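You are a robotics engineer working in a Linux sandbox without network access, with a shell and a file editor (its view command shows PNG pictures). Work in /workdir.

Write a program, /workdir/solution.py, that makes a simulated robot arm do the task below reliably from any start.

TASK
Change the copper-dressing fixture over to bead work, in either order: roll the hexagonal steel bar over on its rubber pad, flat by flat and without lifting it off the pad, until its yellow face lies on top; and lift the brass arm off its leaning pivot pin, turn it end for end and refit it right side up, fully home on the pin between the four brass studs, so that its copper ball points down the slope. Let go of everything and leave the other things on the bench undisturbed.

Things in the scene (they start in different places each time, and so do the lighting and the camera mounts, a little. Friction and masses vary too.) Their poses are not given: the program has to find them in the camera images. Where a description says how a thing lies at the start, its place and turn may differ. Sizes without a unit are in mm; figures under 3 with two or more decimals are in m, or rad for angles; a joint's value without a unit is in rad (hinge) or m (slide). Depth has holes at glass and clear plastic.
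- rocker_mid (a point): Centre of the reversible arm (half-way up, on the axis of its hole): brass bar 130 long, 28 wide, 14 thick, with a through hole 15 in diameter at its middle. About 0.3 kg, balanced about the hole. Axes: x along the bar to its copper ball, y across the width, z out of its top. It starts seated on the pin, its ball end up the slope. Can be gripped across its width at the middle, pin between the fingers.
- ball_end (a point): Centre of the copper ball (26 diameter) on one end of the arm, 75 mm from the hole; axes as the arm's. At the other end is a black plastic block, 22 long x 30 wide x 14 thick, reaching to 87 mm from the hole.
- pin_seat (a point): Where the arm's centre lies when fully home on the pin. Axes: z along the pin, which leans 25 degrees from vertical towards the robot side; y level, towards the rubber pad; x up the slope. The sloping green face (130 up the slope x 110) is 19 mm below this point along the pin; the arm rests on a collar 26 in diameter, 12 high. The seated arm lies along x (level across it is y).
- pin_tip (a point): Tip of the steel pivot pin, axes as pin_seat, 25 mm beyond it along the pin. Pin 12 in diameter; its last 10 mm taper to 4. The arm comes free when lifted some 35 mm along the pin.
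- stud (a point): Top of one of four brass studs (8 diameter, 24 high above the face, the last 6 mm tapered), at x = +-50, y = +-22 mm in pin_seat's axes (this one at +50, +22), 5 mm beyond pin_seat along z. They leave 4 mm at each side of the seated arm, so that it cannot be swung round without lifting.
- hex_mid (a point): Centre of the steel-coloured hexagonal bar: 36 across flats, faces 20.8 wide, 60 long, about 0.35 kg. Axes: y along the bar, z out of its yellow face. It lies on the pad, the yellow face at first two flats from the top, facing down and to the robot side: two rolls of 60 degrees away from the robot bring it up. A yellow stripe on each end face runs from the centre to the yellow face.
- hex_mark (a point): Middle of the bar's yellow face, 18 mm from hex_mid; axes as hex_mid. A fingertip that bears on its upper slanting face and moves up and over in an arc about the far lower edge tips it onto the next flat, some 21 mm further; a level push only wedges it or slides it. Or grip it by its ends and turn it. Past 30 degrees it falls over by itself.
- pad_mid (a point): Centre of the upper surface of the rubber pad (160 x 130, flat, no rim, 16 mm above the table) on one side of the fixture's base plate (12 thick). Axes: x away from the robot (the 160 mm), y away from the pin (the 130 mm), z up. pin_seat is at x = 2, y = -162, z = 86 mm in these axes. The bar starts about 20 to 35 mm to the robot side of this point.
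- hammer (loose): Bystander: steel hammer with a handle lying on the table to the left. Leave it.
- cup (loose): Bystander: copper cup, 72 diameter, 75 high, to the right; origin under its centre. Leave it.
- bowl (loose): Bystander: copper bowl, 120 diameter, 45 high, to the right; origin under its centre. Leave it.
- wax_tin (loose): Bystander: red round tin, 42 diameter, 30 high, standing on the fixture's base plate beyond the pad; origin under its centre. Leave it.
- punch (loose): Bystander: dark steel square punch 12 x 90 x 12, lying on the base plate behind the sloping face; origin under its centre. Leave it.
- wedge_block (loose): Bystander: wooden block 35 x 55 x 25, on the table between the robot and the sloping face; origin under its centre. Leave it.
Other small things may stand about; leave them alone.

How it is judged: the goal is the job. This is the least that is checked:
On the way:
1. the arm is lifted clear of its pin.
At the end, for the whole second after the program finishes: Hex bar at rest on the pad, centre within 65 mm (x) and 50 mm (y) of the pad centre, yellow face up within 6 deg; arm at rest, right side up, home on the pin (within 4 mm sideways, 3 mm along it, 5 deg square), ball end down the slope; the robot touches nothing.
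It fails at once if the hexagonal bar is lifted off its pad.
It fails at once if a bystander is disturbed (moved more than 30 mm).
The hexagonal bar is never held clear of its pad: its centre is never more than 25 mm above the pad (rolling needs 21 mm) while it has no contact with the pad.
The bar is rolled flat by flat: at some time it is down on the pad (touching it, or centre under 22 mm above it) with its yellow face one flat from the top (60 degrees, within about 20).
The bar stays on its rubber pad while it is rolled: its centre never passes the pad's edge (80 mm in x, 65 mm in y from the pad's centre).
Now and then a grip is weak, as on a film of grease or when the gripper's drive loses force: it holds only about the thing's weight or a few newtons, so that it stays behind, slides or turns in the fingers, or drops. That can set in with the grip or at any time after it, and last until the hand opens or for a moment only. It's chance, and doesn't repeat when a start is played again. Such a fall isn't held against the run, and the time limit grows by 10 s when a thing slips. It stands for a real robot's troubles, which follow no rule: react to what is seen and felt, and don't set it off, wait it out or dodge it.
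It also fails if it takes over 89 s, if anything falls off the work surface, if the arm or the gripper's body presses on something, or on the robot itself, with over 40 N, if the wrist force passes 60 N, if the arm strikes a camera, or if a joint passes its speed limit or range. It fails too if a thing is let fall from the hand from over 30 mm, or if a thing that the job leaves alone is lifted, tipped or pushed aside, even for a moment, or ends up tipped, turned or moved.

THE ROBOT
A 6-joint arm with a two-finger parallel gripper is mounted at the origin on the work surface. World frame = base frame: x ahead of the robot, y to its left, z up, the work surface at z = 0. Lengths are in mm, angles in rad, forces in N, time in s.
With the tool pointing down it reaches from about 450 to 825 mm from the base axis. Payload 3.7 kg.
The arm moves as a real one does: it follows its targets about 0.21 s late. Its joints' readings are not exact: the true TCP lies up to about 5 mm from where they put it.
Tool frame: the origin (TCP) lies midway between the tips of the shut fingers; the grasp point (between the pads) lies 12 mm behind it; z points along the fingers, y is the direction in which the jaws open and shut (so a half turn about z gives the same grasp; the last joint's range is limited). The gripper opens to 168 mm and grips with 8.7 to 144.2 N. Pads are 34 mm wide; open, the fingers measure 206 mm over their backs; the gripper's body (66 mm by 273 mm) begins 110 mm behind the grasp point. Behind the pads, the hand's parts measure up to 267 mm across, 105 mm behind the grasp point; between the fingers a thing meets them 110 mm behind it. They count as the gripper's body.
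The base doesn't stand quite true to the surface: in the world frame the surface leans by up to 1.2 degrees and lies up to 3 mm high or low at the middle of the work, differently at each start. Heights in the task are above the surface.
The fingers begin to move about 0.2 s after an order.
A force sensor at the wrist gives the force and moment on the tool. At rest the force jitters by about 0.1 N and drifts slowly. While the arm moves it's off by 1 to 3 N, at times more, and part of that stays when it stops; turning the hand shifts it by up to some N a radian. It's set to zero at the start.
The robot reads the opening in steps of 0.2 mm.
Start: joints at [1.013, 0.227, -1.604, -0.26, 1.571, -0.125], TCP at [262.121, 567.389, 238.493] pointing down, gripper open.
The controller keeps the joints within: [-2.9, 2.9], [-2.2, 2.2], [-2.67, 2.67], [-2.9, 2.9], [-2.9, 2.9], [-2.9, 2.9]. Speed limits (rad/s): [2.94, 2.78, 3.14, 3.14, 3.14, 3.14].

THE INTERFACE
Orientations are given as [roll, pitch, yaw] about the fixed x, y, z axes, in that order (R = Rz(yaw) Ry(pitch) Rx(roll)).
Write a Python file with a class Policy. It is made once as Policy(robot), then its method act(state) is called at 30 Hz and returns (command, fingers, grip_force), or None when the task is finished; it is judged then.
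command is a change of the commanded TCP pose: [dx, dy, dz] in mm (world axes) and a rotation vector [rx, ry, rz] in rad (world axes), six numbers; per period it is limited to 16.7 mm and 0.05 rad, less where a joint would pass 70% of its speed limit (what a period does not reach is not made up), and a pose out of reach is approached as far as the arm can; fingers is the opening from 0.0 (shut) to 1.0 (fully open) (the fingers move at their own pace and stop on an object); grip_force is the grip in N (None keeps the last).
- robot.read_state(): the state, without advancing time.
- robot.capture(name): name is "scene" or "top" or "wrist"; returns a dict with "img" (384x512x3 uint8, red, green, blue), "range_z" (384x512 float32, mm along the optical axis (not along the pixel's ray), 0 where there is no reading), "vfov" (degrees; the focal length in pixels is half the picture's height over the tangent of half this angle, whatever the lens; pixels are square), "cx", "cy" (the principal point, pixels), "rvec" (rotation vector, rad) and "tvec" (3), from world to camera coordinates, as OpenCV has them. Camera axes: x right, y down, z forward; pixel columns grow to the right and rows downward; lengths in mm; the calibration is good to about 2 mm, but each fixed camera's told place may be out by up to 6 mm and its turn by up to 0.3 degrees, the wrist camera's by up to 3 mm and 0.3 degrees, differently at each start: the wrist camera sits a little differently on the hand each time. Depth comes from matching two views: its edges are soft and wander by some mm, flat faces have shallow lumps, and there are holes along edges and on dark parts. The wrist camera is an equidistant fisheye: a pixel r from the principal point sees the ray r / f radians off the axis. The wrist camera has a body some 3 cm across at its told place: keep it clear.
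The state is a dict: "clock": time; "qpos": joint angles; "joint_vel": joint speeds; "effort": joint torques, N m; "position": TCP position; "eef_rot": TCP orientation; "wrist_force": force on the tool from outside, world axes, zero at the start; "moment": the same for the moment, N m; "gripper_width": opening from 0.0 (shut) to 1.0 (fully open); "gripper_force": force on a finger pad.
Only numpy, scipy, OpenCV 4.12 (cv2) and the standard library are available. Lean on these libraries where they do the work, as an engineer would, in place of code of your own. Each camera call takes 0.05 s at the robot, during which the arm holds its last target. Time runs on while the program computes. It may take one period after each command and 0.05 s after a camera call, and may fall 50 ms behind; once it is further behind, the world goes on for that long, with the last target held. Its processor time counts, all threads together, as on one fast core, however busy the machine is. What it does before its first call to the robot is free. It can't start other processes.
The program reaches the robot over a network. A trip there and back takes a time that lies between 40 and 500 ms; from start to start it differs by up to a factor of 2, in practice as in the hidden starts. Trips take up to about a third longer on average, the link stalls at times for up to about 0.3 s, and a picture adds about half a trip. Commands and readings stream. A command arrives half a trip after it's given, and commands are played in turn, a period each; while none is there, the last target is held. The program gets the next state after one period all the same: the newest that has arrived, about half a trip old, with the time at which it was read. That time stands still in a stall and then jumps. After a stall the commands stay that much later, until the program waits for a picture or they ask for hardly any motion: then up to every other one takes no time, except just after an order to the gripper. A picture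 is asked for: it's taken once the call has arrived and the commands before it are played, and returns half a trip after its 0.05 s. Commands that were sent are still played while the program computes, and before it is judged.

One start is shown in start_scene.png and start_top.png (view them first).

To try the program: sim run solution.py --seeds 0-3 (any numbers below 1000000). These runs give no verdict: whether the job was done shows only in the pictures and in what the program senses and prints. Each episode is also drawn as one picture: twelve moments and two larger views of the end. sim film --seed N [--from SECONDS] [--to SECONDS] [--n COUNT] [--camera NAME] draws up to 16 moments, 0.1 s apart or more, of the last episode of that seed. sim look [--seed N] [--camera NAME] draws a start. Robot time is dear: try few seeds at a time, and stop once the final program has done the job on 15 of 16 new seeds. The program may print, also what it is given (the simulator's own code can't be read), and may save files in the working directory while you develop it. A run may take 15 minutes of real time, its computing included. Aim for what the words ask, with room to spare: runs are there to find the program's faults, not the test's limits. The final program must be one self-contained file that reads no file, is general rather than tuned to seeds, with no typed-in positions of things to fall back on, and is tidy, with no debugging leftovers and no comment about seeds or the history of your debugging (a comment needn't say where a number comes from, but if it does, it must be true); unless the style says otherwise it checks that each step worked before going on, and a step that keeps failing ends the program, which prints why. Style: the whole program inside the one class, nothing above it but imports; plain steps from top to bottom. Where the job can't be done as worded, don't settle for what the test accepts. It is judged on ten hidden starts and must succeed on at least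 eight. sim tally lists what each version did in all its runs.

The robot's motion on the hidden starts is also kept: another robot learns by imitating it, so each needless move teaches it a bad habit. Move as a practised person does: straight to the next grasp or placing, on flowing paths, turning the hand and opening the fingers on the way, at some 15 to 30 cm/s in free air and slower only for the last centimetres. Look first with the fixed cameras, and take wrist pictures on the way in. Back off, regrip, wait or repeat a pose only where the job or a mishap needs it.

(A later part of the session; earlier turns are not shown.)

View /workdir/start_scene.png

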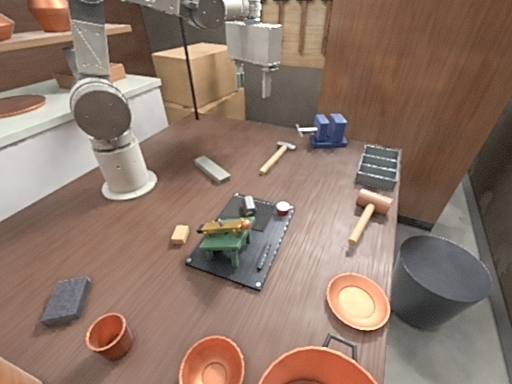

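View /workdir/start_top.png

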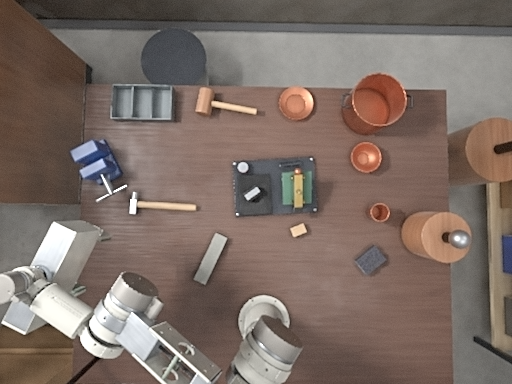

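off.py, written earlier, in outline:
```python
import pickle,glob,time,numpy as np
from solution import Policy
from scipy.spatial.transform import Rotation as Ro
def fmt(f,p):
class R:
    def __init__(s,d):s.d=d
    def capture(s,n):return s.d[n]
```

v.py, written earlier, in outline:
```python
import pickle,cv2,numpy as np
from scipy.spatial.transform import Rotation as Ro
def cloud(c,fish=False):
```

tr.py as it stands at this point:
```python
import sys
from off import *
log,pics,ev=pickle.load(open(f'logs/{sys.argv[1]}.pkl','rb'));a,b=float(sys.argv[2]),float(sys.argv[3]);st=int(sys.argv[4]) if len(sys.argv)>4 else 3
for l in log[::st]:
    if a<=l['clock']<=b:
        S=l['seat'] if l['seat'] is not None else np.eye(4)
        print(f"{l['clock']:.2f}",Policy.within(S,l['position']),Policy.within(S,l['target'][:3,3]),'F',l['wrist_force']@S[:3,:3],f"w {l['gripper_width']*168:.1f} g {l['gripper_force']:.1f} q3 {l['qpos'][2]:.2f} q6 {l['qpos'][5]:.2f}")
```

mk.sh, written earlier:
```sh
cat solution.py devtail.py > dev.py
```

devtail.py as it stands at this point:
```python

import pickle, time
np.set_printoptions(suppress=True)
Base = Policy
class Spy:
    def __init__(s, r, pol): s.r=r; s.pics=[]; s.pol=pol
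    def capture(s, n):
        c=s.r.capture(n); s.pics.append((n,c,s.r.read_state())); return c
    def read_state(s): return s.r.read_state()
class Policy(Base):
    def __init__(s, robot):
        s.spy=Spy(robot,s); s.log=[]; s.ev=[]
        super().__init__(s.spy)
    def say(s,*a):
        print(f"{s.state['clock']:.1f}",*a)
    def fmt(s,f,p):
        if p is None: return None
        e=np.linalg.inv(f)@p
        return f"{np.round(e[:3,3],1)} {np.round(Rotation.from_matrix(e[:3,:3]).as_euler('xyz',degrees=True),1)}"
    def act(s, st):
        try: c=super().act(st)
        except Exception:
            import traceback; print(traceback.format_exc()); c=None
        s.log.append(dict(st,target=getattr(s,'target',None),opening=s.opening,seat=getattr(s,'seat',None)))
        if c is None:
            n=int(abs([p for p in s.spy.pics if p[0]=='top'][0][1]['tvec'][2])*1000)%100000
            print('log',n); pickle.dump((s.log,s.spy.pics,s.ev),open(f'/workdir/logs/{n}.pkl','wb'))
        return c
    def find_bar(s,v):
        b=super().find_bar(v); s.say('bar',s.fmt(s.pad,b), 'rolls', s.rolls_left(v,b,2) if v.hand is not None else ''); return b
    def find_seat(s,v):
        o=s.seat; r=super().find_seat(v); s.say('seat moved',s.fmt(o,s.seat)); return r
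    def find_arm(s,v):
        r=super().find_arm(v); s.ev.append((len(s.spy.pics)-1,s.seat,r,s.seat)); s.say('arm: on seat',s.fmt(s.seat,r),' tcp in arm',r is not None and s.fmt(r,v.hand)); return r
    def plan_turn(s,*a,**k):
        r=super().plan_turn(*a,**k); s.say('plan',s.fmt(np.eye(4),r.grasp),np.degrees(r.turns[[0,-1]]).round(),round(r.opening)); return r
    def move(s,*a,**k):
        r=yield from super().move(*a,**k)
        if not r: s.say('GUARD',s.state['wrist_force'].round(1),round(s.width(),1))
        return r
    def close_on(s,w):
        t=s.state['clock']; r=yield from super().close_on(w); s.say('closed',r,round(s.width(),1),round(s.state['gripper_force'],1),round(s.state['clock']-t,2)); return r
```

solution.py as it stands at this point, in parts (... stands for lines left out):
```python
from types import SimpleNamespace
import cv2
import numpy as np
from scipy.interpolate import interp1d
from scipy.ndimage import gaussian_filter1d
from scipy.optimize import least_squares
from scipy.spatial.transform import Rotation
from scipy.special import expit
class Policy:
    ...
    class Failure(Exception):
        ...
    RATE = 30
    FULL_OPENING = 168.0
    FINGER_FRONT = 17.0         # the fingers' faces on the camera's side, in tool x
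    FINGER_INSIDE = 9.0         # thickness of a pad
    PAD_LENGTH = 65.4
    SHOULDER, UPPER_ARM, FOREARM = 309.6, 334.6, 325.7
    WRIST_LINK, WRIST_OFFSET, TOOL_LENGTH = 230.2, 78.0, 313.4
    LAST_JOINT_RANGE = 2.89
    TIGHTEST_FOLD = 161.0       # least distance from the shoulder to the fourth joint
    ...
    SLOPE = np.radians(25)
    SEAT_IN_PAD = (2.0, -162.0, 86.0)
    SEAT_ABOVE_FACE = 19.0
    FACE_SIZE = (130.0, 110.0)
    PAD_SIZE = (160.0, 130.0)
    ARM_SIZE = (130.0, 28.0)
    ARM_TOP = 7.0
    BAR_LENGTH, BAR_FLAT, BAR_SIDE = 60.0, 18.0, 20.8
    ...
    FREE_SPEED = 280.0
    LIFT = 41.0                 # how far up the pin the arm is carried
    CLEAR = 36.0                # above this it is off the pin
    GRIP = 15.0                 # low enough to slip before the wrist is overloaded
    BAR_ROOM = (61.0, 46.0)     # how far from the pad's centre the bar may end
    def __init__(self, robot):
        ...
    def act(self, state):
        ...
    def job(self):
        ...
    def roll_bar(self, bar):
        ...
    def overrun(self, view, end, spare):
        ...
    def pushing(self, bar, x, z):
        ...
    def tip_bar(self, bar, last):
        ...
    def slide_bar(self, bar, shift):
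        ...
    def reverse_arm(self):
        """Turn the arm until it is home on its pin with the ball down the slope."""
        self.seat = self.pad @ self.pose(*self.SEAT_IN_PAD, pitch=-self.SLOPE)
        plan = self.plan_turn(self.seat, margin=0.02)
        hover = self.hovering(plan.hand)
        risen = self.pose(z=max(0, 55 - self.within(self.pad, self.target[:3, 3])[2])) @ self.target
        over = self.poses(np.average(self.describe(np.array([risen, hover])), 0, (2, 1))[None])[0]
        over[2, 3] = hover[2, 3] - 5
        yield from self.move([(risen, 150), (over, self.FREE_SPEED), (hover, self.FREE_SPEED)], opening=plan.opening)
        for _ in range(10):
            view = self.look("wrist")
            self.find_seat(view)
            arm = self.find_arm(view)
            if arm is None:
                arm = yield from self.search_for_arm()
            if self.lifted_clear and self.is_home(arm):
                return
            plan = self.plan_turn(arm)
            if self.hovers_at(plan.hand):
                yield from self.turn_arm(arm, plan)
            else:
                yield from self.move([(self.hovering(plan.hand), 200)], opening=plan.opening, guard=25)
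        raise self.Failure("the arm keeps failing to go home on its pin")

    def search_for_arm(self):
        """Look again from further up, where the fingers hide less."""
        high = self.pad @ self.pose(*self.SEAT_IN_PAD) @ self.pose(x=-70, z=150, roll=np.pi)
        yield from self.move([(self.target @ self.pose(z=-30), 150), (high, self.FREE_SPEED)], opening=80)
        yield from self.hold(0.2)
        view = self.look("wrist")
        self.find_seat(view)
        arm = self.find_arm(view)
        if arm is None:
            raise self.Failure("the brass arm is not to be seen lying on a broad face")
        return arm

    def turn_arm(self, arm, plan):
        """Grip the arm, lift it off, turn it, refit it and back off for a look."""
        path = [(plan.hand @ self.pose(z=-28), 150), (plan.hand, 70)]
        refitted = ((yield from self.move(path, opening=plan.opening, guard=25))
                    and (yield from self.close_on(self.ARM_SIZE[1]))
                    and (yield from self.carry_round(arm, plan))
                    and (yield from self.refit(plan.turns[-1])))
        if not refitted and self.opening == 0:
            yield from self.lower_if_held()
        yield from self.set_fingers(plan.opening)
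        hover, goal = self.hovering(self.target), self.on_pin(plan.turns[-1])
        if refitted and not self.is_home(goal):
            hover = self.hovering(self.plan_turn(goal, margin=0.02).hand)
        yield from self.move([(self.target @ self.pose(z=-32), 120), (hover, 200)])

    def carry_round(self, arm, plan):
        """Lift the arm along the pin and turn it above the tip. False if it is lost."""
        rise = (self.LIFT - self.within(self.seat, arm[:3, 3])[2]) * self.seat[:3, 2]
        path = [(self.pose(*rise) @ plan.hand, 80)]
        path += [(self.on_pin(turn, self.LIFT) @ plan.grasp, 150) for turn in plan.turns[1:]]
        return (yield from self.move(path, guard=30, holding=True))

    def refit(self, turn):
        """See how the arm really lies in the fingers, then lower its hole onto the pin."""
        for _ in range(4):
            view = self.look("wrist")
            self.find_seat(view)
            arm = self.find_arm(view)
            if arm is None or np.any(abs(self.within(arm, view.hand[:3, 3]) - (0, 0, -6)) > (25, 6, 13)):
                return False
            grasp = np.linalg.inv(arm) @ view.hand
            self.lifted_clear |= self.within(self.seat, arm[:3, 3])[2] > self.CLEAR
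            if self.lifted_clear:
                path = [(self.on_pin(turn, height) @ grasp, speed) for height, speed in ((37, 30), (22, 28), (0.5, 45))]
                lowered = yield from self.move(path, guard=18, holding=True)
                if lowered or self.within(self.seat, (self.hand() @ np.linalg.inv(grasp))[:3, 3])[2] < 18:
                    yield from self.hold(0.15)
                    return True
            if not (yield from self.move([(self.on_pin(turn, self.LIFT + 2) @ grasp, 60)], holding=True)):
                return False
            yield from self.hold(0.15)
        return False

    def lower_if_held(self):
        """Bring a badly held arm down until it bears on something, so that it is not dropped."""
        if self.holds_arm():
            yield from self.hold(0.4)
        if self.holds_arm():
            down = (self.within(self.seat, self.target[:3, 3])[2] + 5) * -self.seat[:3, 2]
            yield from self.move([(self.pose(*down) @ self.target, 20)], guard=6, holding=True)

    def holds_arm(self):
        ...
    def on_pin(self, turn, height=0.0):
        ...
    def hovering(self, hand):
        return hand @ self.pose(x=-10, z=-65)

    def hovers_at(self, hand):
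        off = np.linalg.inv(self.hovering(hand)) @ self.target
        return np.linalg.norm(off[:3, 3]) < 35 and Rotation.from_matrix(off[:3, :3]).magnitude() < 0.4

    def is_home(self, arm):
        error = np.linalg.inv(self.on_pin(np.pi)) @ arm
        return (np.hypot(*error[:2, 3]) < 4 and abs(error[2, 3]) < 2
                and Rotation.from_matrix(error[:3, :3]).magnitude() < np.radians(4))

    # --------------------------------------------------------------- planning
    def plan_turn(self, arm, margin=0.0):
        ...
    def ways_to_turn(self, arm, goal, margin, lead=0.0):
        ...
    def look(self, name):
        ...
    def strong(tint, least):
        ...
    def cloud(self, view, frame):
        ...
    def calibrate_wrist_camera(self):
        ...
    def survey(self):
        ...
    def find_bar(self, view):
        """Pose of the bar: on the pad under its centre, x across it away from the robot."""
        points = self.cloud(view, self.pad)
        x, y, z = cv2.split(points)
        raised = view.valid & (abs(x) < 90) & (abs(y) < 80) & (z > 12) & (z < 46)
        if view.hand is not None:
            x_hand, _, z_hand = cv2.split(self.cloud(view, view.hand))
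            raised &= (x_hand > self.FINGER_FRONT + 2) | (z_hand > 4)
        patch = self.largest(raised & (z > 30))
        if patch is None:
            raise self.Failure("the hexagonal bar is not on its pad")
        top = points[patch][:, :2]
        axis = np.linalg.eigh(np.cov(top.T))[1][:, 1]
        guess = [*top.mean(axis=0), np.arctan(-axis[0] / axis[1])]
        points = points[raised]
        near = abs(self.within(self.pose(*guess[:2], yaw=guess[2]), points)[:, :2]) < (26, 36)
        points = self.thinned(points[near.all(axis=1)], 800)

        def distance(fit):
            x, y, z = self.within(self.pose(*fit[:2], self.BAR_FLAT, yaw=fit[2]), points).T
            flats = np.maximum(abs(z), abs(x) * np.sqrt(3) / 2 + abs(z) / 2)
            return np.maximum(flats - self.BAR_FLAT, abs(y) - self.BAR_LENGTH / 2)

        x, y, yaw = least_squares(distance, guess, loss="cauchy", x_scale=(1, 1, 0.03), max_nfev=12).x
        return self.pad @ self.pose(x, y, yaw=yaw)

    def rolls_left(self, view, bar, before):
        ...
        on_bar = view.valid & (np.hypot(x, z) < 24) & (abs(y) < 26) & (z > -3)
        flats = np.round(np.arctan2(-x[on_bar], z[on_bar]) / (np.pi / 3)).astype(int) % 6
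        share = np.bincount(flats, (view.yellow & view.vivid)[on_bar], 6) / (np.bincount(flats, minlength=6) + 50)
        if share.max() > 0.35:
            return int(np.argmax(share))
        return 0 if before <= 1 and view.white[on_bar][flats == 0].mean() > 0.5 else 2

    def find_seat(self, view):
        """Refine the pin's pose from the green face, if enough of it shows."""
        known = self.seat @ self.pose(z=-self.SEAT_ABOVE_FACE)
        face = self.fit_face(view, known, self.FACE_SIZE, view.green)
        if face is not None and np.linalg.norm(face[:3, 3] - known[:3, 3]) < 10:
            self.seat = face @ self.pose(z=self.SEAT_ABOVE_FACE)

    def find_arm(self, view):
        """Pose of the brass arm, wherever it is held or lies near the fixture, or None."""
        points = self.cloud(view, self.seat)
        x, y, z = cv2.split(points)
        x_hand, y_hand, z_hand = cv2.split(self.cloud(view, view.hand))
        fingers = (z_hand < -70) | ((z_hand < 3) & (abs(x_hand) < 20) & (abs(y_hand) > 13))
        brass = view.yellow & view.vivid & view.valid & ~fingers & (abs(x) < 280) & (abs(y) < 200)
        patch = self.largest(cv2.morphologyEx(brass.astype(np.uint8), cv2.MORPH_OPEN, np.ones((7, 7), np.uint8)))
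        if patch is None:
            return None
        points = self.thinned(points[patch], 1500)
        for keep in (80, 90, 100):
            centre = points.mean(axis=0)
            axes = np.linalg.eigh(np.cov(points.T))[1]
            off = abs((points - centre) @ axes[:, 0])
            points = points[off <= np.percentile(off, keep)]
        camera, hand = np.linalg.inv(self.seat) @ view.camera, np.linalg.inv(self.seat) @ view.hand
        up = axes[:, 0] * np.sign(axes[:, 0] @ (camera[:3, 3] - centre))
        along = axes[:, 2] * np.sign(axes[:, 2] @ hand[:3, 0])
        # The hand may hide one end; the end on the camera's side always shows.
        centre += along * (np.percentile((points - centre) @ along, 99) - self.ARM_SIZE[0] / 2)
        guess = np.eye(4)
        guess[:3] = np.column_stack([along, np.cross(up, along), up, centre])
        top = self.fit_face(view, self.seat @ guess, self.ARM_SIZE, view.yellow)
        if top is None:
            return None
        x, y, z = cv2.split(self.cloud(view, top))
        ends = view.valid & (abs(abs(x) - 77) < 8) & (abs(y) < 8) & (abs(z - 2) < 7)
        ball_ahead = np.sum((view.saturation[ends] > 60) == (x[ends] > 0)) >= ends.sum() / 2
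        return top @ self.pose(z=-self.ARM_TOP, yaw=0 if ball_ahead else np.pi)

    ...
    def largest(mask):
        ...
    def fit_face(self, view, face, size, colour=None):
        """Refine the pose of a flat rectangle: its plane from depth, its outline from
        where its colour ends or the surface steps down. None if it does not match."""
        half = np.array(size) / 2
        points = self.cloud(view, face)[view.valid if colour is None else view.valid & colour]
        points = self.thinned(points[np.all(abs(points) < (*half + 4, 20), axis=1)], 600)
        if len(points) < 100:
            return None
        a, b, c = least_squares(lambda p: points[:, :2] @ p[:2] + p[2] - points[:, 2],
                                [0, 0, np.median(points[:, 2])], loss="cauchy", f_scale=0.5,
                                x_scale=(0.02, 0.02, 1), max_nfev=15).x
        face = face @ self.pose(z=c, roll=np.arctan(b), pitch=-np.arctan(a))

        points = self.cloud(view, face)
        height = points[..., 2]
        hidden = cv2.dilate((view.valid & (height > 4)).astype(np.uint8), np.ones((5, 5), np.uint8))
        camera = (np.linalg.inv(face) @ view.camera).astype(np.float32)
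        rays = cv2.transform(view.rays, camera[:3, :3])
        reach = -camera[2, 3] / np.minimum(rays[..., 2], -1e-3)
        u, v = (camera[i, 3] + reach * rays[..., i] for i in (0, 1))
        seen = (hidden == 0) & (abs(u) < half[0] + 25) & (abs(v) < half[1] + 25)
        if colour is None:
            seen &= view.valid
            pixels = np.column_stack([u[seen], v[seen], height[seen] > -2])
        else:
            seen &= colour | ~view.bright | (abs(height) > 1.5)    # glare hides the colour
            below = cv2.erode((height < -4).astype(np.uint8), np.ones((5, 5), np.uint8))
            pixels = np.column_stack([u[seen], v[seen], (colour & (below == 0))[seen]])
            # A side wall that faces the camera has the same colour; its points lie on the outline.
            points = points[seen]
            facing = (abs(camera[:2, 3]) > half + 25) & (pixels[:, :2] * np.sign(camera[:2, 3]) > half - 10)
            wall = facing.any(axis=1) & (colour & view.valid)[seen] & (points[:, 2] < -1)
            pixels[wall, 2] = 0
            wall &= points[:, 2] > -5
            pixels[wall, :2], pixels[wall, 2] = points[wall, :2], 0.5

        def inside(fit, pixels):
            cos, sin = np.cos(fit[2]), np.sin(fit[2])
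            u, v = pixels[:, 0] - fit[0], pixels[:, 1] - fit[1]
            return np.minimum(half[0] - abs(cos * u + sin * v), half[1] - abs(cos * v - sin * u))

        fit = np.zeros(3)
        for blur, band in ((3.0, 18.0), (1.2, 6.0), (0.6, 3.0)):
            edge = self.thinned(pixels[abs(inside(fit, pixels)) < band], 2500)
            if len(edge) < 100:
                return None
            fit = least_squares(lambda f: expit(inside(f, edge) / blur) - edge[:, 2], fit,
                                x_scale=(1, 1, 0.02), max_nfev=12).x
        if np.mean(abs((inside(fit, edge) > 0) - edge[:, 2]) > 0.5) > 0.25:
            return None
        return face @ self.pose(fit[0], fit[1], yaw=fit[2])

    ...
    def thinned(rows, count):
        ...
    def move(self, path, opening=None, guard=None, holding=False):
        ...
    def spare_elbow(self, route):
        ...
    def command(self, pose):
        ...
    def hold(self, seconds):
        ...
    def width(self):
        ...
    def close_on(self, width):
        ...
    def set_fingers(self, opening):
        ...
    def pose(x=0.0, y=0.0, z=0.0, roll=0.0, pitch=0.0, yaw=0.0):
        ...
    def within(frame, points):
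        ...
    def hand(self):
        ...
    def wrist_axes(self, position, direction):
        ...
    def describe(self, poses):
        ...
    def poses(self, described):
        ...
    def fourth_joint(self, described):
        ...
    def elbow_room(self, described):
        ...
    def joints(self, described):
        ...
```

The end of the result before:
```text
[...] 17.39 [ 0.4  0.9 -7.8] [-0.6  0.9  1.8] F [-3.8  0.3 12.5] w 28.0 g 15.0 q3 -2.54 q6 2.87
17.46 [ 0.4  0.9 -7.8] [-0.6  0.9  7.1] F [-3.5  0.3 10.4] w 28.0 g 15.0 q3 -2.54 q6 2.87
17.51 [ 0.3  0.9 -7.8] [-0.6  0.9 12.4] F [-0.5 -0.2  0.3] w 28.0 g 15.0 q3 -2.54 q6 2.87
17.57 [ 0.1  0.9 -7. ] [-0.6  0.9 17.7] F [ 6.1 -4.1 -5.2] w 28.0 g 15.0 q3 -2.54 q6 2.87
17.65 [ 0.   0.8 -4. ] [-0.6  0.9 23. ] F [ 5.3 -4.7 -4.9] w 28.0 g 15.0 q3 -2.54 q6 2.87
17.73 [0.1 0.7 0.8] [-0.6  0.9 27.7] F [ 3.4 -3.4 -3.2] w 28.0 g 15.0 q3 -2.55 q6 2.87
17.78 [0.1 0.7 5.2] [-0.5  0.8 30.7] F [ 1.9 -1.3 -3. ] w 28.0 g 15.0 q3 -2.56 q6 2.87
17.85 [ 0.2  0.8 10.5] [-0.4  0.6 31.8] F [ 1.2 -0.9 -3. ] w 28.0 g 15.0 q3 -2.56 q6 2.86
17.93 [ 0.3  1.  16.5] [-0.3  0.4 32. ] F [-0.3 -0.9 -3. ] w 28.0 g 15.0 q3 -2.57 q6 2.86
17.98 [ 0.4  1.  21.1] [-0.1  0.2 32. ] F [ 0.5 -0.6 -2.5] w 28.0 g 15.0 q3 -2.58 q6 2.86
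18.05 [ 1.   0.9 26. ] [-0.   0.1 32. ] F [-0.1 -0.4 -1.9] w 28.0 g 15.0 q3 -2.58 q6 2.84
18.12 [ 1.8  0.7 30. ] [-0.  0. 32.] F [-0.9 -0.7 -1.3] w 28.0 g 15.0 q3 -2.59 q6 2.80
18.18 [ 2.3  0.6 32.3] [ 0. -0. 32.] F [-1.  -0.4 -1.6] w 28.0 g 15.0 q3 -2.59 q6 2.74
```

```bash
cd /workdir; python3 - <<'E'
s=open('solution.py').read()
def rep(a,b):
    global s
    assert s.count(a)==1,(a,s.count(a))
    s=s.replace(a,b)
def between(a,b,new):
    global s
    i=s.index(a);j=s.index(b,i);s=s[:i]+new+s[j:]
between("        for _ in range(10):\n","    def lower_if_held(",'''        for _ in range(10):
            view, arm = self.look_at_arm()
            if arm is None:
                yield from self.stand_back()
                view, arm = self.look_at_arm()
            if arm is None:
                raise self.Failure("the brass arm is not to be seen lying on a broad face")
            if self.lifted_clear and self.is_home(arm):
                return
            plan = self.plan_turn(arm)
            if not self.is_over_pin(arm) and not self.has_room(view, plan):
                raise self.Failure("the brass arm has fallen where the hand cannot take it")
            if self.hovers_at(plan.hand):
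                yield from self.turn_arm(arm, plan)
            else:
                hover = self.hovering(plan.hand)
                across = self.pose(z=max(0, self.target[2, 3] - hover[2, 3])) @ hover
                yield from self.move([(across, 200), (hover, 200)], opening=plan.opening, guard=25)
        raise self.Failure("the arm keeps failing to go home on its pin")

    def stand_back(self):
        """Rise to where the wrist camera sees all round the fixture."""
        high = self.pad @ self.pose(*self.SEAT_IN_PAD) @ self.pose(x=-70, z=150, roll=np.pi)
        yield from self.move([(self.target @ self.pose(z=-30), 150), (high, self.FREE_SPEED)], opening=80)
        yield from self.hold(0.2)

    def turn_arm(self, arm, plan):
        """Grip the arm, lift it off, turn it, refit it and back off for a look."""
        refitted = False
        reached = yield from self.move([(plan.hand @ self.pose(z=-28), 150), (plan.hand, 70)],
                                       opening=plan.opening, guard=25)
        if reached and (yield from self.close_on(self.ARM_SIZE[1])):
            if (yield from self.carry_round(arm, plan)):
                refitted = yield from self.refit(plan.turns[-1])
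            if not refitted:
                yield from self.lower_if_held()
        yield from self.set_fingers(plan.opening)
        hover, goal = self.hovering(self.target), self.on_pin(plan.turns[-1])
        if refitted and not self.is_home(goal):
            hover = self.hovering(self.plan_turn(goal, margin=0.02).hand)
        yield from self.move([(self.target @ self.pose(z=-32), 120), (hover, 200)])

    def carry_round(self, arm, plan):
        """Lift the arm and turn it plumb above the pin's tip. False if it is lost."""
        if self.is_over_pin(arm):
            rise = (self.LIFT - self.within(self.seat, arm[:3, 3])[2]) * self.seat[:3, 2]
            path = [(self.pose(*rise) @ plan.hand, 80)]
        else:
            path = [(self.pose(z=self.seat[2, 3] + 75 - arm[2, 3]) @ plan.hand, 150),
                    (self.on_pin(plan.turns[0], self.LIFT + 20) @ plan.grasp, 150)]
        uphill = self.pose(*1.5 * self.seat[:3, 0])
        path += [(uphill @ self.on_pin(turn, self.LIFT) @ plan.grasp, 150) for turn in plan.turns[1:]]
        return (yield from self.move(path, guard=30, holding=True))

    def refit(self, turn):
        """See how the arm really lies in the fingers, then lower its hole onto the pin."""
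        for _ in range(4):
            view, arm = self.look_at_arm()
            if arm is None or np.any(abs(self.within(arm, view.hand[:3, 3]) - (0, 0, -6)) > (25, 6, 13)):
                return False
            grasp = np.linalg.inv(arm) @ view.hand
            self.lifted_clear |= self.within(self.seat, arm[:3, 3])[2] > self.CLEAR
            if self.lifted_clear:
                lowered = yield from self.move([(self.on_pin(turn, 37) @ grasp, 30),
                                                (self.on_pin(turn, 22) @ grasp, 28),
                                                (self.on_pin(turn, 0.5) @ grasp, 45)], guard=18, holding=True)
                height = self.within(self.seat, (self.hand() @ np.linalg.inv(grasp))[:3, 3])[2]
                if lowered or height < 18:
                    yield from self.hold(0.15)
                    return True
            if not (yield from self.move([(self.on_pin(turn, self.LIFT + 2) @ grasp, 60)], holding=True)):
                return False
            yield from self.hold(0.15)
        return False

''')
rep('''    def is_home(''','''    def is_over_pin(self, arm):
        return np.hypot(*self.within(self.seat, arm[:3, 3])[:2]) < 7

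    def is_home(''')
rep('''    def find_seat(''','''    def look_at_arm(self):
        """The joints' errors change with the posture, so the pin is found afresh with the arm."""
        view = self.look("wrist")
        self.find_seat(view)
        return view, self.find_arm(view)

    def own_hand(self, view):
        """The pixels that show the gripper itself."""
        x, y, z = cv2.split(self.cloud(view, view.hand))
        return (z < -70) | ((z < 3) & (abs(x) < self.FINGER_FRONT + 3) & (abs(y) > self.ARM_SIZE[1] / 2 - 1))

    def has_room(self, view, plan):
        """Whether the open fingers and the gripper's body would touch nothing at the grasp."""
        x, y, z = self.cloud(view, plan.hand)[view.valid & ~self.own_hand(view)].T
        fingers = (abs(x) < self.FINGER_FRONT + 2) & (abs(abs(y) - plan.opening / 2 - 10) < 12) & (z < 0) & (z > -117)
        body = (abs(x) < 38) & (abs(y) < 142) & (z < -112) & (z > -300)
        return np.sum(fingers | body) < 60

    def find_seat(''')
between("        x, y, z = cv2.split(points)\n        x_hand, y_hand","        patch = self.largest(cv2.morph",'''        near = (abs(points[..., 0]) < 280) & (abs(points[..., 1]) < 200)
        brass = view.yellow & view.vivid & view.valid & near & ~self.own_hand(view)
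''')
open('solution.py','w').write(s)
E
python3 - <<'E'
from off import *
import cv2,solution,inspect
from v import hcol
src=open('solution.py').read().replace("        if np.mean(abs((inside(fit, edge) > 0) - edge[:, 2]) > 0.5) > 0.25:","        M.setdefault(size,[]).append(round(float(np.mean(abs((inside(fit, edge) > 0) - edge[:, 2]) > 0.5)),2))\n        if False:")
M={};g={'M':M};exec(src,g);import off;off.Policy=g['Policy']
for f in sorted(glob.glob('logs/*')):
    log,pics,ev=pickle.load(open(f,'rb'));d={'wrist':pics[0][1],'top':pics[1][1],'st':log[0]};p,b=off.start(d)
    d['wrist']=pics[2][1];p0=p.pad;p.pad=p.fit_face(p.look('wrist'),p.pad,p.PAD_SIZE);print(fmt(p0,p.pad))
    for k,gg,r,seat in ev:
        d['wrist']=pics[k][1];p.seat=seat;p.look_at_arm()
for k,v in M.items():print(k,len(v),sorted(v)[-6:],np.median(v))
for f in sorted(glob.glob('tops/*')):
    p,b=off.start(pickle.load(open(f,'rb')));v=p.look('top');L=p.cloud(v,p.pad);z=cv2.medianBlur(np.ascontiguousarray(L[...,2]),3)
    m=v.valid&(z>0)&(z<80)&(L[...,0]<-92)&(abs(L[...,1])<95)&(L[...,0]>-200)
    if m.sum()>3: print(f,'nearest x',np.sort(L[m][:,0])[-3].round(),'height over pad',np.percentile(z[m],80).round(1))
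E
cat > droptail.py <<'E'

Dev = Policy
class Policy(Dev):
    """Test only: let the arm go beside the pin."""
    def refit(s, turn):
        if not hasattr(s,'dropped'):
            s.dropped=True
            n=int(abs(s.spy.pics[1][1]['tvec'][2])*1000)%100000
            d=s.seat[:3,:3]@{33604:(25,0,-3),39243:(-14,0,-3)}.get(n,(0,10,-3))
            yield from s.move([(s.pose(*d)@s.target,50)]); yield from s.hold(.3)
            s.opening=30; yield from s.hold(.5); s.opening=0; yield from s.hold(.5)
        return (yield from super().refit(turn))
E
sh mk.sh; cat dev.py droptail.py > drop.py; sim run drop.py --seeds 17,14,5 | grep -v "seat moved"
```

```text
[-2.3  1.2  6.1] [ 1.1 -0.1 -0.9]
[-3.3 -0.3  7.6] [ 1.2 -1.1 -0.5]
[-3.   0.   3.8] [ 1.  -0.5 -0.8]
[4.2 5.4 3.4] [-0.2 -0.2 -0.7]
[ 0.2 -0.5  8.1] [ 1.3 -0.3 -0.1]
[-0.2 -5.3  8.7] [0.2 0.6 1.2]
[ 0.3  5.1 -0.8] [ 0.9 -1.6 -0. ]
[-6.5 -1.1  6. ] [-0.2  0.3 -0.4]
[2.1 3.7 6.7] [0.1 0.3 0.7]
[-3.3  3.5  3.5] [ 0.2 -0.   1.1]
[ 2.4 -1.7 10.3] [ 0.5 -1.5 -0.5]
[-3.7 -1.6  3.9] [ 0.3 -0.  -0.2]
[-2.7  3.8  9.5] [0.8 0.4 1. ]
(160.0, 130.0) 13 [0.08, 0.08, 0.08, 0.09, 0.09, 0.09] 0.08
(130.0, 110.0) 58 [0.14, 0.15, 0.16, 0.16, 0.19, 0.22] 0.10500000000000001
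(130.0, 28.0) 58 [0.2, 0.2, 0.2, 0.21, 0.22, 0.22] 0.13
tops/25647.pkl nearest x -152.0 height over pad 6.8
tops/31774.pkl nearest x -152.0 height over pad 6.1
tops/33345.pkl nearest x -133.0 height over pad 7.4
tops/37264.pkl nearest x -128.0 height over pad 10.7
tops/4792.pkl nearest x -138.0 height over pad 10.3
seed 17: ran (20.73 s, 0.29 s of it while the program computed)
  peaks (forces smoothed over 0.04 s; joint_speed as a share of its limit): {'wrist_N': 26.08, 'joint_speed': 0.44}
  printed:
    0.0 bar [-14.7  17.8   0. ] [  0.    0.  -28.8] rolls 
    3.1 bar [-11.7  17.2  -0. ] [  0.   0. -26.] rolls 2
    5.7 bar [7.2 7.8 0. ] [  0.    0.  -26.4] rolls 1
    7.8 bar [26.5 -1.2  0. ] [  0.    0.  -26.6] rolls 0
    7.8 plan [ 0.  0. -9.] [180.   0.   0.] [   0. -180.] 42
    9.1 arm: on seat [-0.6  0.1  0.1] [-0.2 -0.1  0.2]  tcp in arm [-10.7  14.8  53.6] [179.7   2.7  -2.3]
    9.1 plan [ 0.  0. -9.] [180.   0.   0.] [   0. -180.] 42
    10.9 closed True 28.0 15.1 0.51
    16.0 arm: on seat [12.2 -0.7 25.7] [  -0.7  -34.6 -179.2]  tcp in arm [-10.5   0.2  11.7] [-179.7   34.5   -0.9]
    17.7 GUARD [-1.8 -0.1 26.9] 26.6
    18.9 arm: on seat [14.1  0.3 24.4] [  -0.2  -34.6 -178.5]  tcp in arm [16.2  2.2 61.5] [179.3  34.8  -2.2]
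    18.9 plan [ 0.  0. -9.] [180.   0.   0.] [-178. -180.] 42
    Stopped: the brass arm has fallen where the hand cannot take it
    log 33604
seed 14: ran (28.2 s, 0.22 s of it while the program computed)
  peaks (forces smoothed over 0.04 s; joint_speed as a share of its limit): {'wrist_N': 31.79, 'joint_speed': 0.44}
  printed:
    0.0 bar [ -9.4 -16.1   0. ] [0.  0.  8.4] rolls 
    3.0 bar [-10.5 -14.3  -0. ] [ 0.   0.  10.6] rolls 2
    5.6 bar [ 9.6 -9.9 -0. ] [ 0.   0.  10.9] rolls 1
    7.4 bar [30.5 -5.9  0. ] [ 0.   0.  10.2] rolls 0
    7.4 plan [ 0.  0. -9.] [180.   0.   0.] [   0. -180.] 42
    8.8 arm: on seat [-1.  -0.4  0.2] [-0.1 -0.  -0.2]  tcp in arm [-10.3  12.9  53.5] [179.7   2.6   1.3]
    8.8 plan [ 0.  0. -9.] [180.   0.   0.] [  -0. -180.] 42
    10.5 closed True 28.0 15.1 0.53
    15.4 arm: on seat [-67.3   0.7  -0.5] [   1.3   27.9 -179.6]  tcp in arm [-63.4  -0.5   0.1] [178.8 -27.7  -0.1]
    17.1 GUARD [-21.8  -2.   23.8] 29.9
    18.3 arm: on seat [-117.2   -0.8  -10.4] [   0.    -0.9 -177. ]  tcp in arm [-111.9    4.6   94.9] [179.8   1.2  -3.8]
    18.3 plan [ 0.8  0.  -8.6] [180.  -5.   0.] [-179. -180.] 43
    19.8 arm: on seat [-117.8   -1.5  -10. ] [  -0.4   -1.3 -176.8]  tcp in arm [-18.2  -0.8  64.3] [179.9  -6.1  -2.3]
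    19.8 plan [ 0.8  0.  -8.6] [180.  -5.   0.] [-177. -180.] 42
    21.7 closed True 28.0 15.0 0.68
    23.5 arm: on seat [-5.4  1.5 43.8] [  -0.6   -0.2 -179. ]  tcp in arm [-0.9 -0.9 -7.4] [-179.8   -5.3    0.9]
    26.6 arm: on seat [-2.6 -0.1  0.2] [  -0.    -0.  -178.6]  tcp in arm [-16.3  -0.4  47.5] [-179.6   -5.    -0.4]
    Done: yellow face up, arm home with its ball down the slope.
    log 39243
seed 5: ran (30.11 s, 0.42 s of it while the program computed)
  peaks (forces smoothed over 0.04 s; joint_speed as a share of its limit): {'wrist_N': 17.0, 'joint_speed': 0.5}
  printed:
    0.0 bar [-11.2  21.5   0. ] [ 0.   0.  -6.8] rolls 
    2.4 bar [-8.1 19.4  0. ] [ 0.   0.  -9.4] rolls 2
    4.9 bar [12.8 16.   0. ] [ 0.   0.  -9.6] rolls 1
    6.8 bar [34.  12.4 -0. ] [  0.    0.  -10.1] rolls 0
    6.8 plan [ 0.  0. -9.] [180.   0. 180.] [ -14. -180.] 48
    9.5 arm: on seat [-1.2 -1.   0. ] [0.3 0.2 0.1]  tcp in arm [10.1  3.1 54.2] [-179.5   -0.7  161.5]
    9.5 plan [ 0.  0. -9.] [180.   0. 180.] [ -14. -180.] 48
    11.2 closed True 35.2 12.6 0.43
    11.8 GUARD [-1.  -1.4  0.4] 19.9
    13.2 arm: on seat [-0.6 -0.4 -0. ] [-0.4  0.  -4.7]  tcp in arm [ 8.2 -1.7 85. ] [179.6   0.  169.2]
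    13.2 plan [ 0.  0. -9.] [180.   0. 180.] [ -14. -180.] 46
    14.1 arm: on seat [-0.7  0.   0. ] [ 0.8  0.1 -4.2]  tcp in arm [14.   0.2 66.4] [-179.1   -0.   170.6]
    14.1 plan [ 0.  0. -9.] [180.   0. 180.] [ -13. -180.] 46
    15.8 closed True 32.9 14.4 0.57
    16.6 GUARD [ -3.3 -15.   -1.2] 25.7
    18.0 arm: on seat [-0.7 -0.3  0.1] [-0.3  0.  -2.1]  tcp in arm [ 8.8 -1.7 87. ] [179.2  -0.1 163.8]
    18.0 plan [ 0.  0. -9.] [180.   0. 180.] [ -14. -180.] 47
    18.9 arm: on seat [ 0.3  0.  -0. ] [-0.2 -0.1 -2.1]  tcp in arm [12.8 -1.3 64.4] [-179.9   -0.4  168.4]
    18.9 plan [ 0.  0. -9.] [180.   0. 180.] [ -14. -180.] 47
    20.5 closed True 33.9 13.6 0.48
    25.2 arm: on seat None  tcp in arm False
    26.8 arm: on seat None  tcp in arm False
    28.4 arm: on seat [-181.5  -18.1  -16.9] [ -18.8  -18.7 -128.5]  tcp in arm [-62.4  54.1 240.5] [-177.9   -2.3  131.9]
    28.4 plan [ 0.  0. -9.] [180.   0. 180.] [-128. -180.] 42
    Stopped: the brass arm has fallen where the hand cannot take it
    log 23455
seed 5 drawn, picture: /workdir/pics/film_49_5.png
seed 14 drawn, picture: /workdir/pics/film_49_14.png
seed 17 drawn, picture: /workdir/pics/film_49_17.png
3 run
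```

```bash
cd /workdir; python3 tr.py 23455 10.9 12.1 1; echo; python3 tr.py 23455 15.6 16.9 1; echo;  python3 tr.py 23455 20.4 21.8 2
```

```text
10.93 [-2.5 -1.  -6.5] [-1.2 -1.  -9. ] F [-0.8 -0.6 -0.3] w 47.9 g 0.0 q3 -2.37 q6 -2.84
10.97 [-2.4 -0.9 -7.6] [-1.2 -1.  -9. ] F [-0.2 -0.4 -0.4] w 47.9 g 0.0 q3 -2.37 q6 -2.84
11.00 [-2.2 -0.9 -8.1] [-1.2 -1.  -9. ] F [-0.3 -0.5 -0.5] w 47.9 g 0.0 q3 -2.37 q6 -2.84
11.02 [-2.1 -0.8 -8.2] [-1.2 -1.  -9. ] F [-0.5 -0.6 -0.2] w 47.9 g 0.0 q3 -2.37 q6 -2.84
11.05 [-1.7 -0.7 -8.3] [-1.2 -1.  -9. ] F [-0.1 -0.5 -0.2] w 47.9 g 0.0 q3 -2.37 q6 -2.84
11.08 [-1.4 -0.7 -8.2] [-1.2 -1.  -9. ] F [ 0.1 -0.3 -0.2] w 46.9 g 0.0 q3 -2.37 q6 -2.84
11.12 [-1.  -0.6 -8.1] [-1.2 -1.  -9. ] F [ 0.2 -0.6 -0.2] w 43.7 g 0.0 q3 -2.37 q6 -2.84
11.16 [-0.6 -0.5 -7.9] [-1.2 -1.  -9. ] F [-0.  -0.5 -0.2] w 38.3 g 0.0 q3 -2.37 q6 -2.84
11.18 [-0.5 -0.5 -7.8] [-1.2 -1.  -8.9] F [ 0.5  1.7 -3. ] w 35.2 g 12.6 q3 -2.37 q6 -2.84
11.22 [-0.4 -0.9 -7.9] [-1.2 -1.  -8.6] F [-2.4 -2.9 -0.2] w 32.5 g 15.5 q3 -2.37 q6 -2.84
11.25 [-0.4 -0.9 -7.9] [-1.2 -1.  -8.1] F [-1.9 -2.2  1.2] w 32.5 g 15.5 q3 -2.37 q6 -2.84
11.29 [-0.4 -0.9 -7.9] [-1.2 -1.  -7. ] F [-2.5 -2.5  3.1] w 32.5 g 15.5 q3 -2.37 q6 -2.84
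11.32 [-0.4 -0.9 -7.9] [-1.2 -1.  -5.4] F [-3.4 -2.7  5.1] w 32.5 g 15.5 q3 -2.37 q6 -2.84
11.36 [-0.4 -0.9 -7.9] [-1.2 -1.  -3.3] F [-0.6 -2.5  0. ] w 32.5 g 15.1 q3 -2.37 q6 -2.84
11.39 [-0.4 -0.9 -8. ] [-1.2 -1.  -0.9] F [-0.7 -2.7  1.1] w 32.5 g 15.2 q3 -2.37 q6 -2.84
11.41 [-0.4 -0.9 -8. ] [-1.2 -1.   1.7] F [-0.8 -2.7  1.3] w 32.5 g 15.2 q3 -2.37 q6 -2.84
11.46 [-0.3 -0.9 -8.1] [-1.2 -1.   4.4] F [-0.6 -2.8  1. ] w 32.5 g 15.2 q3 -2.37 q6 -2.84
11.50 [-0.3 -0.9 -8.1] [-1.2 -1.   7. ] F [-1.  -2.8 -0.1] w 32.5 g 15.2 q3 -2.37 q6 -2.84
11.53 [-0.3 -0.9 -8. ] [-1.2 -1.   9.7] F [-0.8 -2.7 -1.8] w 32.5 g 15.2 q3 -2.37 q6 -2.84
11.56 [-0.4 -0.9 -7.9] [-1.2 -1.  12.3] F [ 0.3 -2.2 -2. ] w 32.5 g 15.2 q3 -2.37 q6 -2.84
11.59 [-0.7 -0.9 -7.4] [-1.2 -1.  15. ] F [ 0.6 -1.7 -2.3] w 32.5 g 15.2 q3 -2.37 q6 -2.84
11.62 [-1.1 -0.8 -6.6] [-1.2 -1.  17.7] F [ 0.5 -2.  -2.1] w 32.5 g 15.2 q3 -2.37 q6 -2.84
11.66 [-1.5 -0.8 -5.3] [-1.2 -1.  20.3] F [-0.4 -1.8 -2. ] w 32.4 g 15.2 q3 -2.37 q6 -2.84
11.69 [-1.6 -0.8 -3.5] [-1.2 -1.  22.9] F [-0.6 -2.4 -1.6] w 32.4 g 15.2 q3 -2.38 q6 -2.84
11.70 [-1.7 -0.8 -3. ] [-1.2 -1.  25.4] F [-0.5 -2.  -1.7] w 32.4 g 15.2 q3 -2.38 q6 -2.84
11.72 [-1.6 -0.8 -1.2] [-1.1 -1.  27.6] F [-1.2 -2.3 -2.1] w 32.2 g 15.2 q3 -2.38 q6 -2.84
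11.77 [-1.2 -0.8  2.1] [-1.  -0.9 29.4] F [-1.5 -3.2 -1.5] w 31.8 g 15.1 q3 -2.39 q6 -2.84
11.82 [-0.5 -0.5  7.2] [-1.  -0.9 29.4] F [-0.5 -1.5  0.8] w 19.9 g 0.0 q3 -2.39 q6 -2.84
11.86 [-0.  -0.7 10.1] [-1.  -0.9 29.4] F [ -3.9 -18.7   0.9] w 10.5 g 17.3 q3 -2.40 q6 -2.84
11.89 [-0.4 -0.7 12.5] [-1.  -0.9 29.4] F [  6.4  -3.3 -26.2] w 9.8 g 15.6 q3 -2.40 q6 -2.84
11.92 [-0.5 -0.7 14.3] [-1.  -0.9 29.4] F [  0.7  -2.5 -11.8] w 8.4 g 11.4 q3 -2.40 q6 -2.84
11.95 [-0.5 -0.6 16.9] [-1.  -0.9 29.4] F [ -1.1  -2.3 -11.7] w 6.3 g 11.8 q3 -2.41 q6 -2.84
11.99 [-0.4 -0.6 19.9] [-1.  -0.9 29.4] F [ -0.4  -1.5 -12. ] w 3.8 g 11.7 q3 -2.41 q6 -2.84
12.03 [-0.3 -0.6 22.2] [-1.  -0.9 29.4] F [-2.9 -1.   6.8] w 1.9 g 2.8 q3 -2.41 q6 -2.84
12.06 [ 0.4 -0.4 24.7] [-1.  -0.9 29.4] F [-0.8  0.5 -0.4] w 1.0 g 0.0 q3 -2.42 q6 -2.83
12.09 [ 1.2 -0.2 26.9] [-1.  -0.9 29.4] F [0.4 0.1 0.6] w 0.5 g 0.0 q3 -2.42 q6 -2.83

15.62 [-1.2  0.7 -7.9] [-0.7  0.2 -9. ] F [-0.7 -0.4 -0.7] w 46.0 g 0.0 q3 -2.37 q6 -2.85
15.64 [-0.8  0.7 -7.9] [-0.7  0.2 -9. ] F [-0.4 -1.  -0.2] w 46.0 g 0.0 q3 -2.37 q6 -2.85
15.68 [-0.4  0.7 -7.8] [-0.7  0.2 -9. ] F [-0.2 -1.2 -0.2] w 46.0 g 0.0 q3 -2.37 q6 -2.85
15.72 [-0.   0.7 -7.7] [-0.7  0.2 -9. ] F [-0.3 -0.7 -0.2] w 45.5 g 0.0 q3 -2.37 q6 -2.85
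15.75 [ 0.2  0.7 -7.6] [-0.7  0.2 -9. ] F [-0.5 -0.7 -0.1] w 42.7 g 0.0 q3 -2.37 q6 -2.85
15.78 [ 0.3  0.7 -7.6] [-0.7  0.2 -9. ] F [-0.2 -0.8 -0.1] w 38.7 g 0.0 q3 -2.37 q6 -2.85
15.82 [ 0.3  0.4 -7.7] [-0.7  0.2 -9. ] F [-0.9 -8.9 -0.7] w 34.1 g 3.8 q3 -2.37 q6 -2.85
15.83 [ 0.4  0.  -7.7] [-0.7  0.2 -8.9] F [-1.1 -8.1  2.4] w 32.9 g 14.4 q3 -2.37 q6 -2.85
15.85 [ 0.4 -0.2 -7.8] [-0.7  0.2 -8.7] F [-2.9 -6.3  5.3] w 32.9 g 14.0 q3 -2.37 q6 -2.85
15.92 [ 0.4 -0.3 -7.8] [-0.7  0.2 -8.1] F [-4.4 -4.1  8.9] w 32.9 g 14.0 q3 -2.37 q6 -2.85
15.95 [ 0.4 -0.3 -7.8] [-0.7  0.2 -7. ] F [-4.6 -4.   9.5] w 32.9 g 14.0 q3 -2.37 q6 -2.85
15.98 [ 0.4 -0.3 -7.8] [-0.7  0.2 -5.4] F [-4.7 -4.2  9.8] w 32.9 g 14.0 q3 -2.37 q6 -2.85
16.02 [ 0.4 -0.5 -7.9] [-0.7  0.2 -3.3] F [-1.6 -9.9  0.6] w 32.7 g 12.4 q3 -2.37 q6 -2.85
16.05 [ 0.4 -0.6 -7.9] [-0.7  0.2 -0.9] F [-0.8 -4.9  0.6] w 32.7 g 9.0 q3 -2.37 q6 -2.85
16.08 [ 0.4 -0.6 -7.9] [-0.7  0.2  1.7] F [-0.6 -4.8  0.8] w 32.9 g 8.3 q3 -2.37 q6 -2.85
16.12 [ 0.4 -0.6 -8. ] [-0.7  0.2  4.3] F [-0.8 -5.3  0.9] w 32.9 g 8.1 q3 -2.37 q6 -2.85
16.16 [ 0.4 -0.6 -8. ] [-0.7  0.2  7. ] F [-0.7 -5.9  0.7] w 32.9 g 8.1 q3 -2.37 q6 -2.85
16.18 [ 0.4 -0.6 -8. ] [-0.7  0.2  9.7] F [-1.  -6.1  0.7] w 32.9 g 8.1 q3 -2.37 q6 -2.85
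16.20 [ 0.4 -0.6 -8. ] [-0.7  0.2 12.3] F [-1.  -6.   0.7] w 32.9 g 8.1 q3 -2.37 q6 -2.85
16.24 [ 0.4 -0.6 -8. ] [-0.7  0.2 15. ] F [-0.7 -5.9 -0.2] w 32.9 g 8.1 q3 -2.37 q6 -2.85
16.27 [ 0.3 -0.6 -7.9] [-0.7  0.2 17.6] F [-0.2 -6.1 -1.3] w 32.9 g 8.1 q3 -2.37 q6 -2.85
16.31 [ 0.1 -0.6 -7.5] [-0.7  0.2 20.3] F [-0.3 -5.9 -1.5] w 32.9 g 8.1 q3 -2.37 q6 -2.85
16.32 [ 0.  -0.6 -7.4] [-0.7  0.2 22.9] F [-0.3 -5.8 -1.5] w 32.9 g 8.1 q3 -2.37 q6 -2.85
16.38 [-0.5 -0.5 -5.7] [-0.6  0.2 25.4] F [-0.6 -5.2 -1.7] w 32.7 g 8.1 q3 -2.37 q6 -2.85
16.42 [-0.7 -0.5 -3.6] [-0.6  0.2 27.6] F [-0.4 -6.4 -1.4] w 32.7 g 8.1 q3 -2.38 q6 -2.85
16.45 [-0.8 -0.4 -1.5] [-0.5  0.1 29.4] F [-0.2 -5.5 -1.9] w 32.5 g 8.1 q3 -2.38 q6 -2.85
16.48 [-0.6 -0.3  1. ] [-0.4  0.1 30.7] F [-0.1 -5.3 -1.2] w 32.4 g 8.1 q3 -2.39 q6 -2.85
16.51 [-0.4 -0.2  3.1] [-0.2  0.1 31.5] F [-0.6 -5.1 -0.4] w 32.0 g 8.0 q3 -2.39 q6 -2.85
16.55 [ 0.1 -1.2  6.7] [-0.2  0.1 31.5] F [ -2.  -15.2   0.1] w 25.7 g 8.1 q3 -2.39 q6 -2.85
16.58 [ 0.5 -0.2  9.7] [-0.2  0.1 31.5] F [-0.4 -0.1 -2.2] w 15.4 g 0.0 q3 -2.40 q6 -2.85
16.62 [ 0.7 -0.6 12.5] [-0.2  0.1 31.5] F [ -0.8 -10.   -2.7] w 10.1 g 9.4 q3 -2.40 q6 -2.85
16.65 [ 0.5 -0.6 15. ] [-0.2  0.1 31.5] F [-0.7 -6.5 -9.6] w 8.0 g 10.3 q3 -2.41 q6 -2.85
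16.68 [ 0.3 -0.5 17.4] [-0.2  0.1 31.5] F [  0.3  -6.  -11.2] w 5.9 g 11.4 q3 -2.41 q6 -2.85
16.71 [ 0.2 -0.5 19.3] [-0.2  0.1 31.5] F [ -0.1  -5.4 -12. ] w 4.2 g 11.7 q3 -2.41 q6 -2.84
16.74 [ 0.2 -0.3 21.8] [-0.2  0.1 31.5] F [-2.7 -5.8 -1.9] w 2.3 g 5.1 q3 -2.42 q6 -2.84
16.78 [ 1.1  0.6 25.3] [-0.2  0.1 31.5] F [-1.5  0.4  1.8] w 1.0 g 0.0 q3 -2.42 q6 -2.83
16.82 [ 2.   0.9 28.3] [-0.2  0.1 31.5] F [-0.7 -1.5  1.3] w 0.5 g 0.0 q3 -2.42 q6 -2.81
16.86 [ 2.6  1.2 30.3] [-0.2  0.1 31.5] F [-0.4 -1.   0.8] w 0.5 g 0.0 q3 -2.42 q6 -2.80
16.88 [ 3.   1.3 31.4] [-0.2  0.1 31.5] F [ 0.  -0.6  0.5] w 0.5 g 0.0 q3 -2.42 q6 -2.79

20.43 [ 1.   0.5 -7.8] [ 0.4 -0.  -9. ] F [-0.4 -0.7 -0.1] w 40.8 g 0.0 q3 -2.37 q6 -2.83
20.48 [ 1.3  0.3 -7.7] [ 0.4 -0.  -8.9] F [ 0.8 -0.1 -0.1] w 33.9 g 13.6 q3 -2.37 q6 -2.83
20.56 [ 1.3 -0.2 -7.8] [ 0.4 -0.  -8.1] F [-2.1 -3.9  3.5] w 33.2 g 13.3 q3 -2.37 q6 -2.83
20.60 [ 1.3 -0.2 -7.8] [ 0.4 -0.  -5.4] F [-3.1 -3.8  5.5] w 33.2 g 13.3 q3 -2.37 q6 -2.83
20.68 [ 1.3 -0.2 -7.9] [ 0.4 -0.  -0.9] F [-4.7 -4.2  9.2] w 33.2 g 13.4 q3 -2.37 q6 -2.83
20.76 [ 1.3 -0.2 -7.9] [ 0.4 -0.   4.3] F [-4.6 -4.1  9.4] w 33.2 g 13.4 q3 -2.37 q6 -2.83
20.82 [ 1.4 -0.2 -7.9] [ 0.4 -0.   9.6] F [-4.7 -4.4  6.3] w 33.2 g 13.4 q3 -2.37 q6 -2.83
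20.88 [ 1.2 -0.2 -7.6] [ 0.4 -0.  15. ] F [-0.9 -4.7 -3.7] w 33.1 g 13.2 q3 -2.37 q6 -2.83
20.96 [ 0.4 -0.6 -6. ] [ 0.4 -0.  20.3] F [ 3.4 -7.9 -5.9] w 32.7 g 13.8 q3 -2.37 q6 -2.83
21.02 [ 0.5 -0.5 -2.3] [ 0.4 -0.  25.4] F [ 1.1 -5.1 -3.7] w 32.7 g 13.4 q3 -2.38 q6 -2.83
21.08 [ 0.6 -0.4  1.8] [ 0.4 -0.  29.4] F [-1.5 -3.  -2.8] w 32.0 g 13.2 q3 -2.38 q6 -2.83
21.16 [0.9 0.5 7.8] [ 0.6 -0.  31.4] F [-0.8 -0.9 -2.6] w 28.0 g 17.7 q3 -2.39 q6 -2.83
21.23 [ 1.3  0.5 13.4] [ 0.9 -0.  32. ] F [-0.9 -0.5 -3.1] w 28.0 g 15.0 q3 -2.40 q6 -2.83
21.27 [ 1.5  0.6 17.5] [ 1.2 -0.  32. ] F [-0.8 -0.3 -2.1] w 28.0 g 15.0 q3 -2.40 q6 -2.83
21.36 [ 1.9  0.6 23.9] [ 1.4 -0.  32. ] F [-0.2  1.  -2.8] w 28.0 g 15.0 q3 -2.41 q6 -2.82
21.43 [ 2.4  0.8 28.4] [ 1.5 -0.  32. ] F [-1.1 -1.1 -2.6] w 28.0 g 15.0 q3 -2.42 q6 -2.79
21.48 [ 3.   1.  31.1] [ 1.5 -0.  32. ] F [-1.9 -0.7 -2. ] w 28.0 g 15.0 q3 -2.42 q6 -2.75
21.54 [ 3.2  1.3 32.7] [ 1.5  0.  32. ] F [-2.3 -0.8 -2.1] w 28.0 g 15.0 q3 -2.42 q6 -2.70
21.62 [ 3.1  1.4 33.3] [ 1.5  0.  32. ] F [-2.5 -0.5 -1.8] w 28.0 g 15.0 q3 -2.42 q6 -2.61
21.68 [ 2.8  1.4 33.2] [ 1.5  0.  32. ] F [-1.6 -1.  -1.8] w 28.0 g 15.0 q3 -2.42 q6 -2.52
21.76 [ 2.5  1.3 33. ] [ 1.5  0.  32. ] F [-0.7 -2.1 -2.5] w 28.0 g 15.0 q3 -2.42 q6 -2.42
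```

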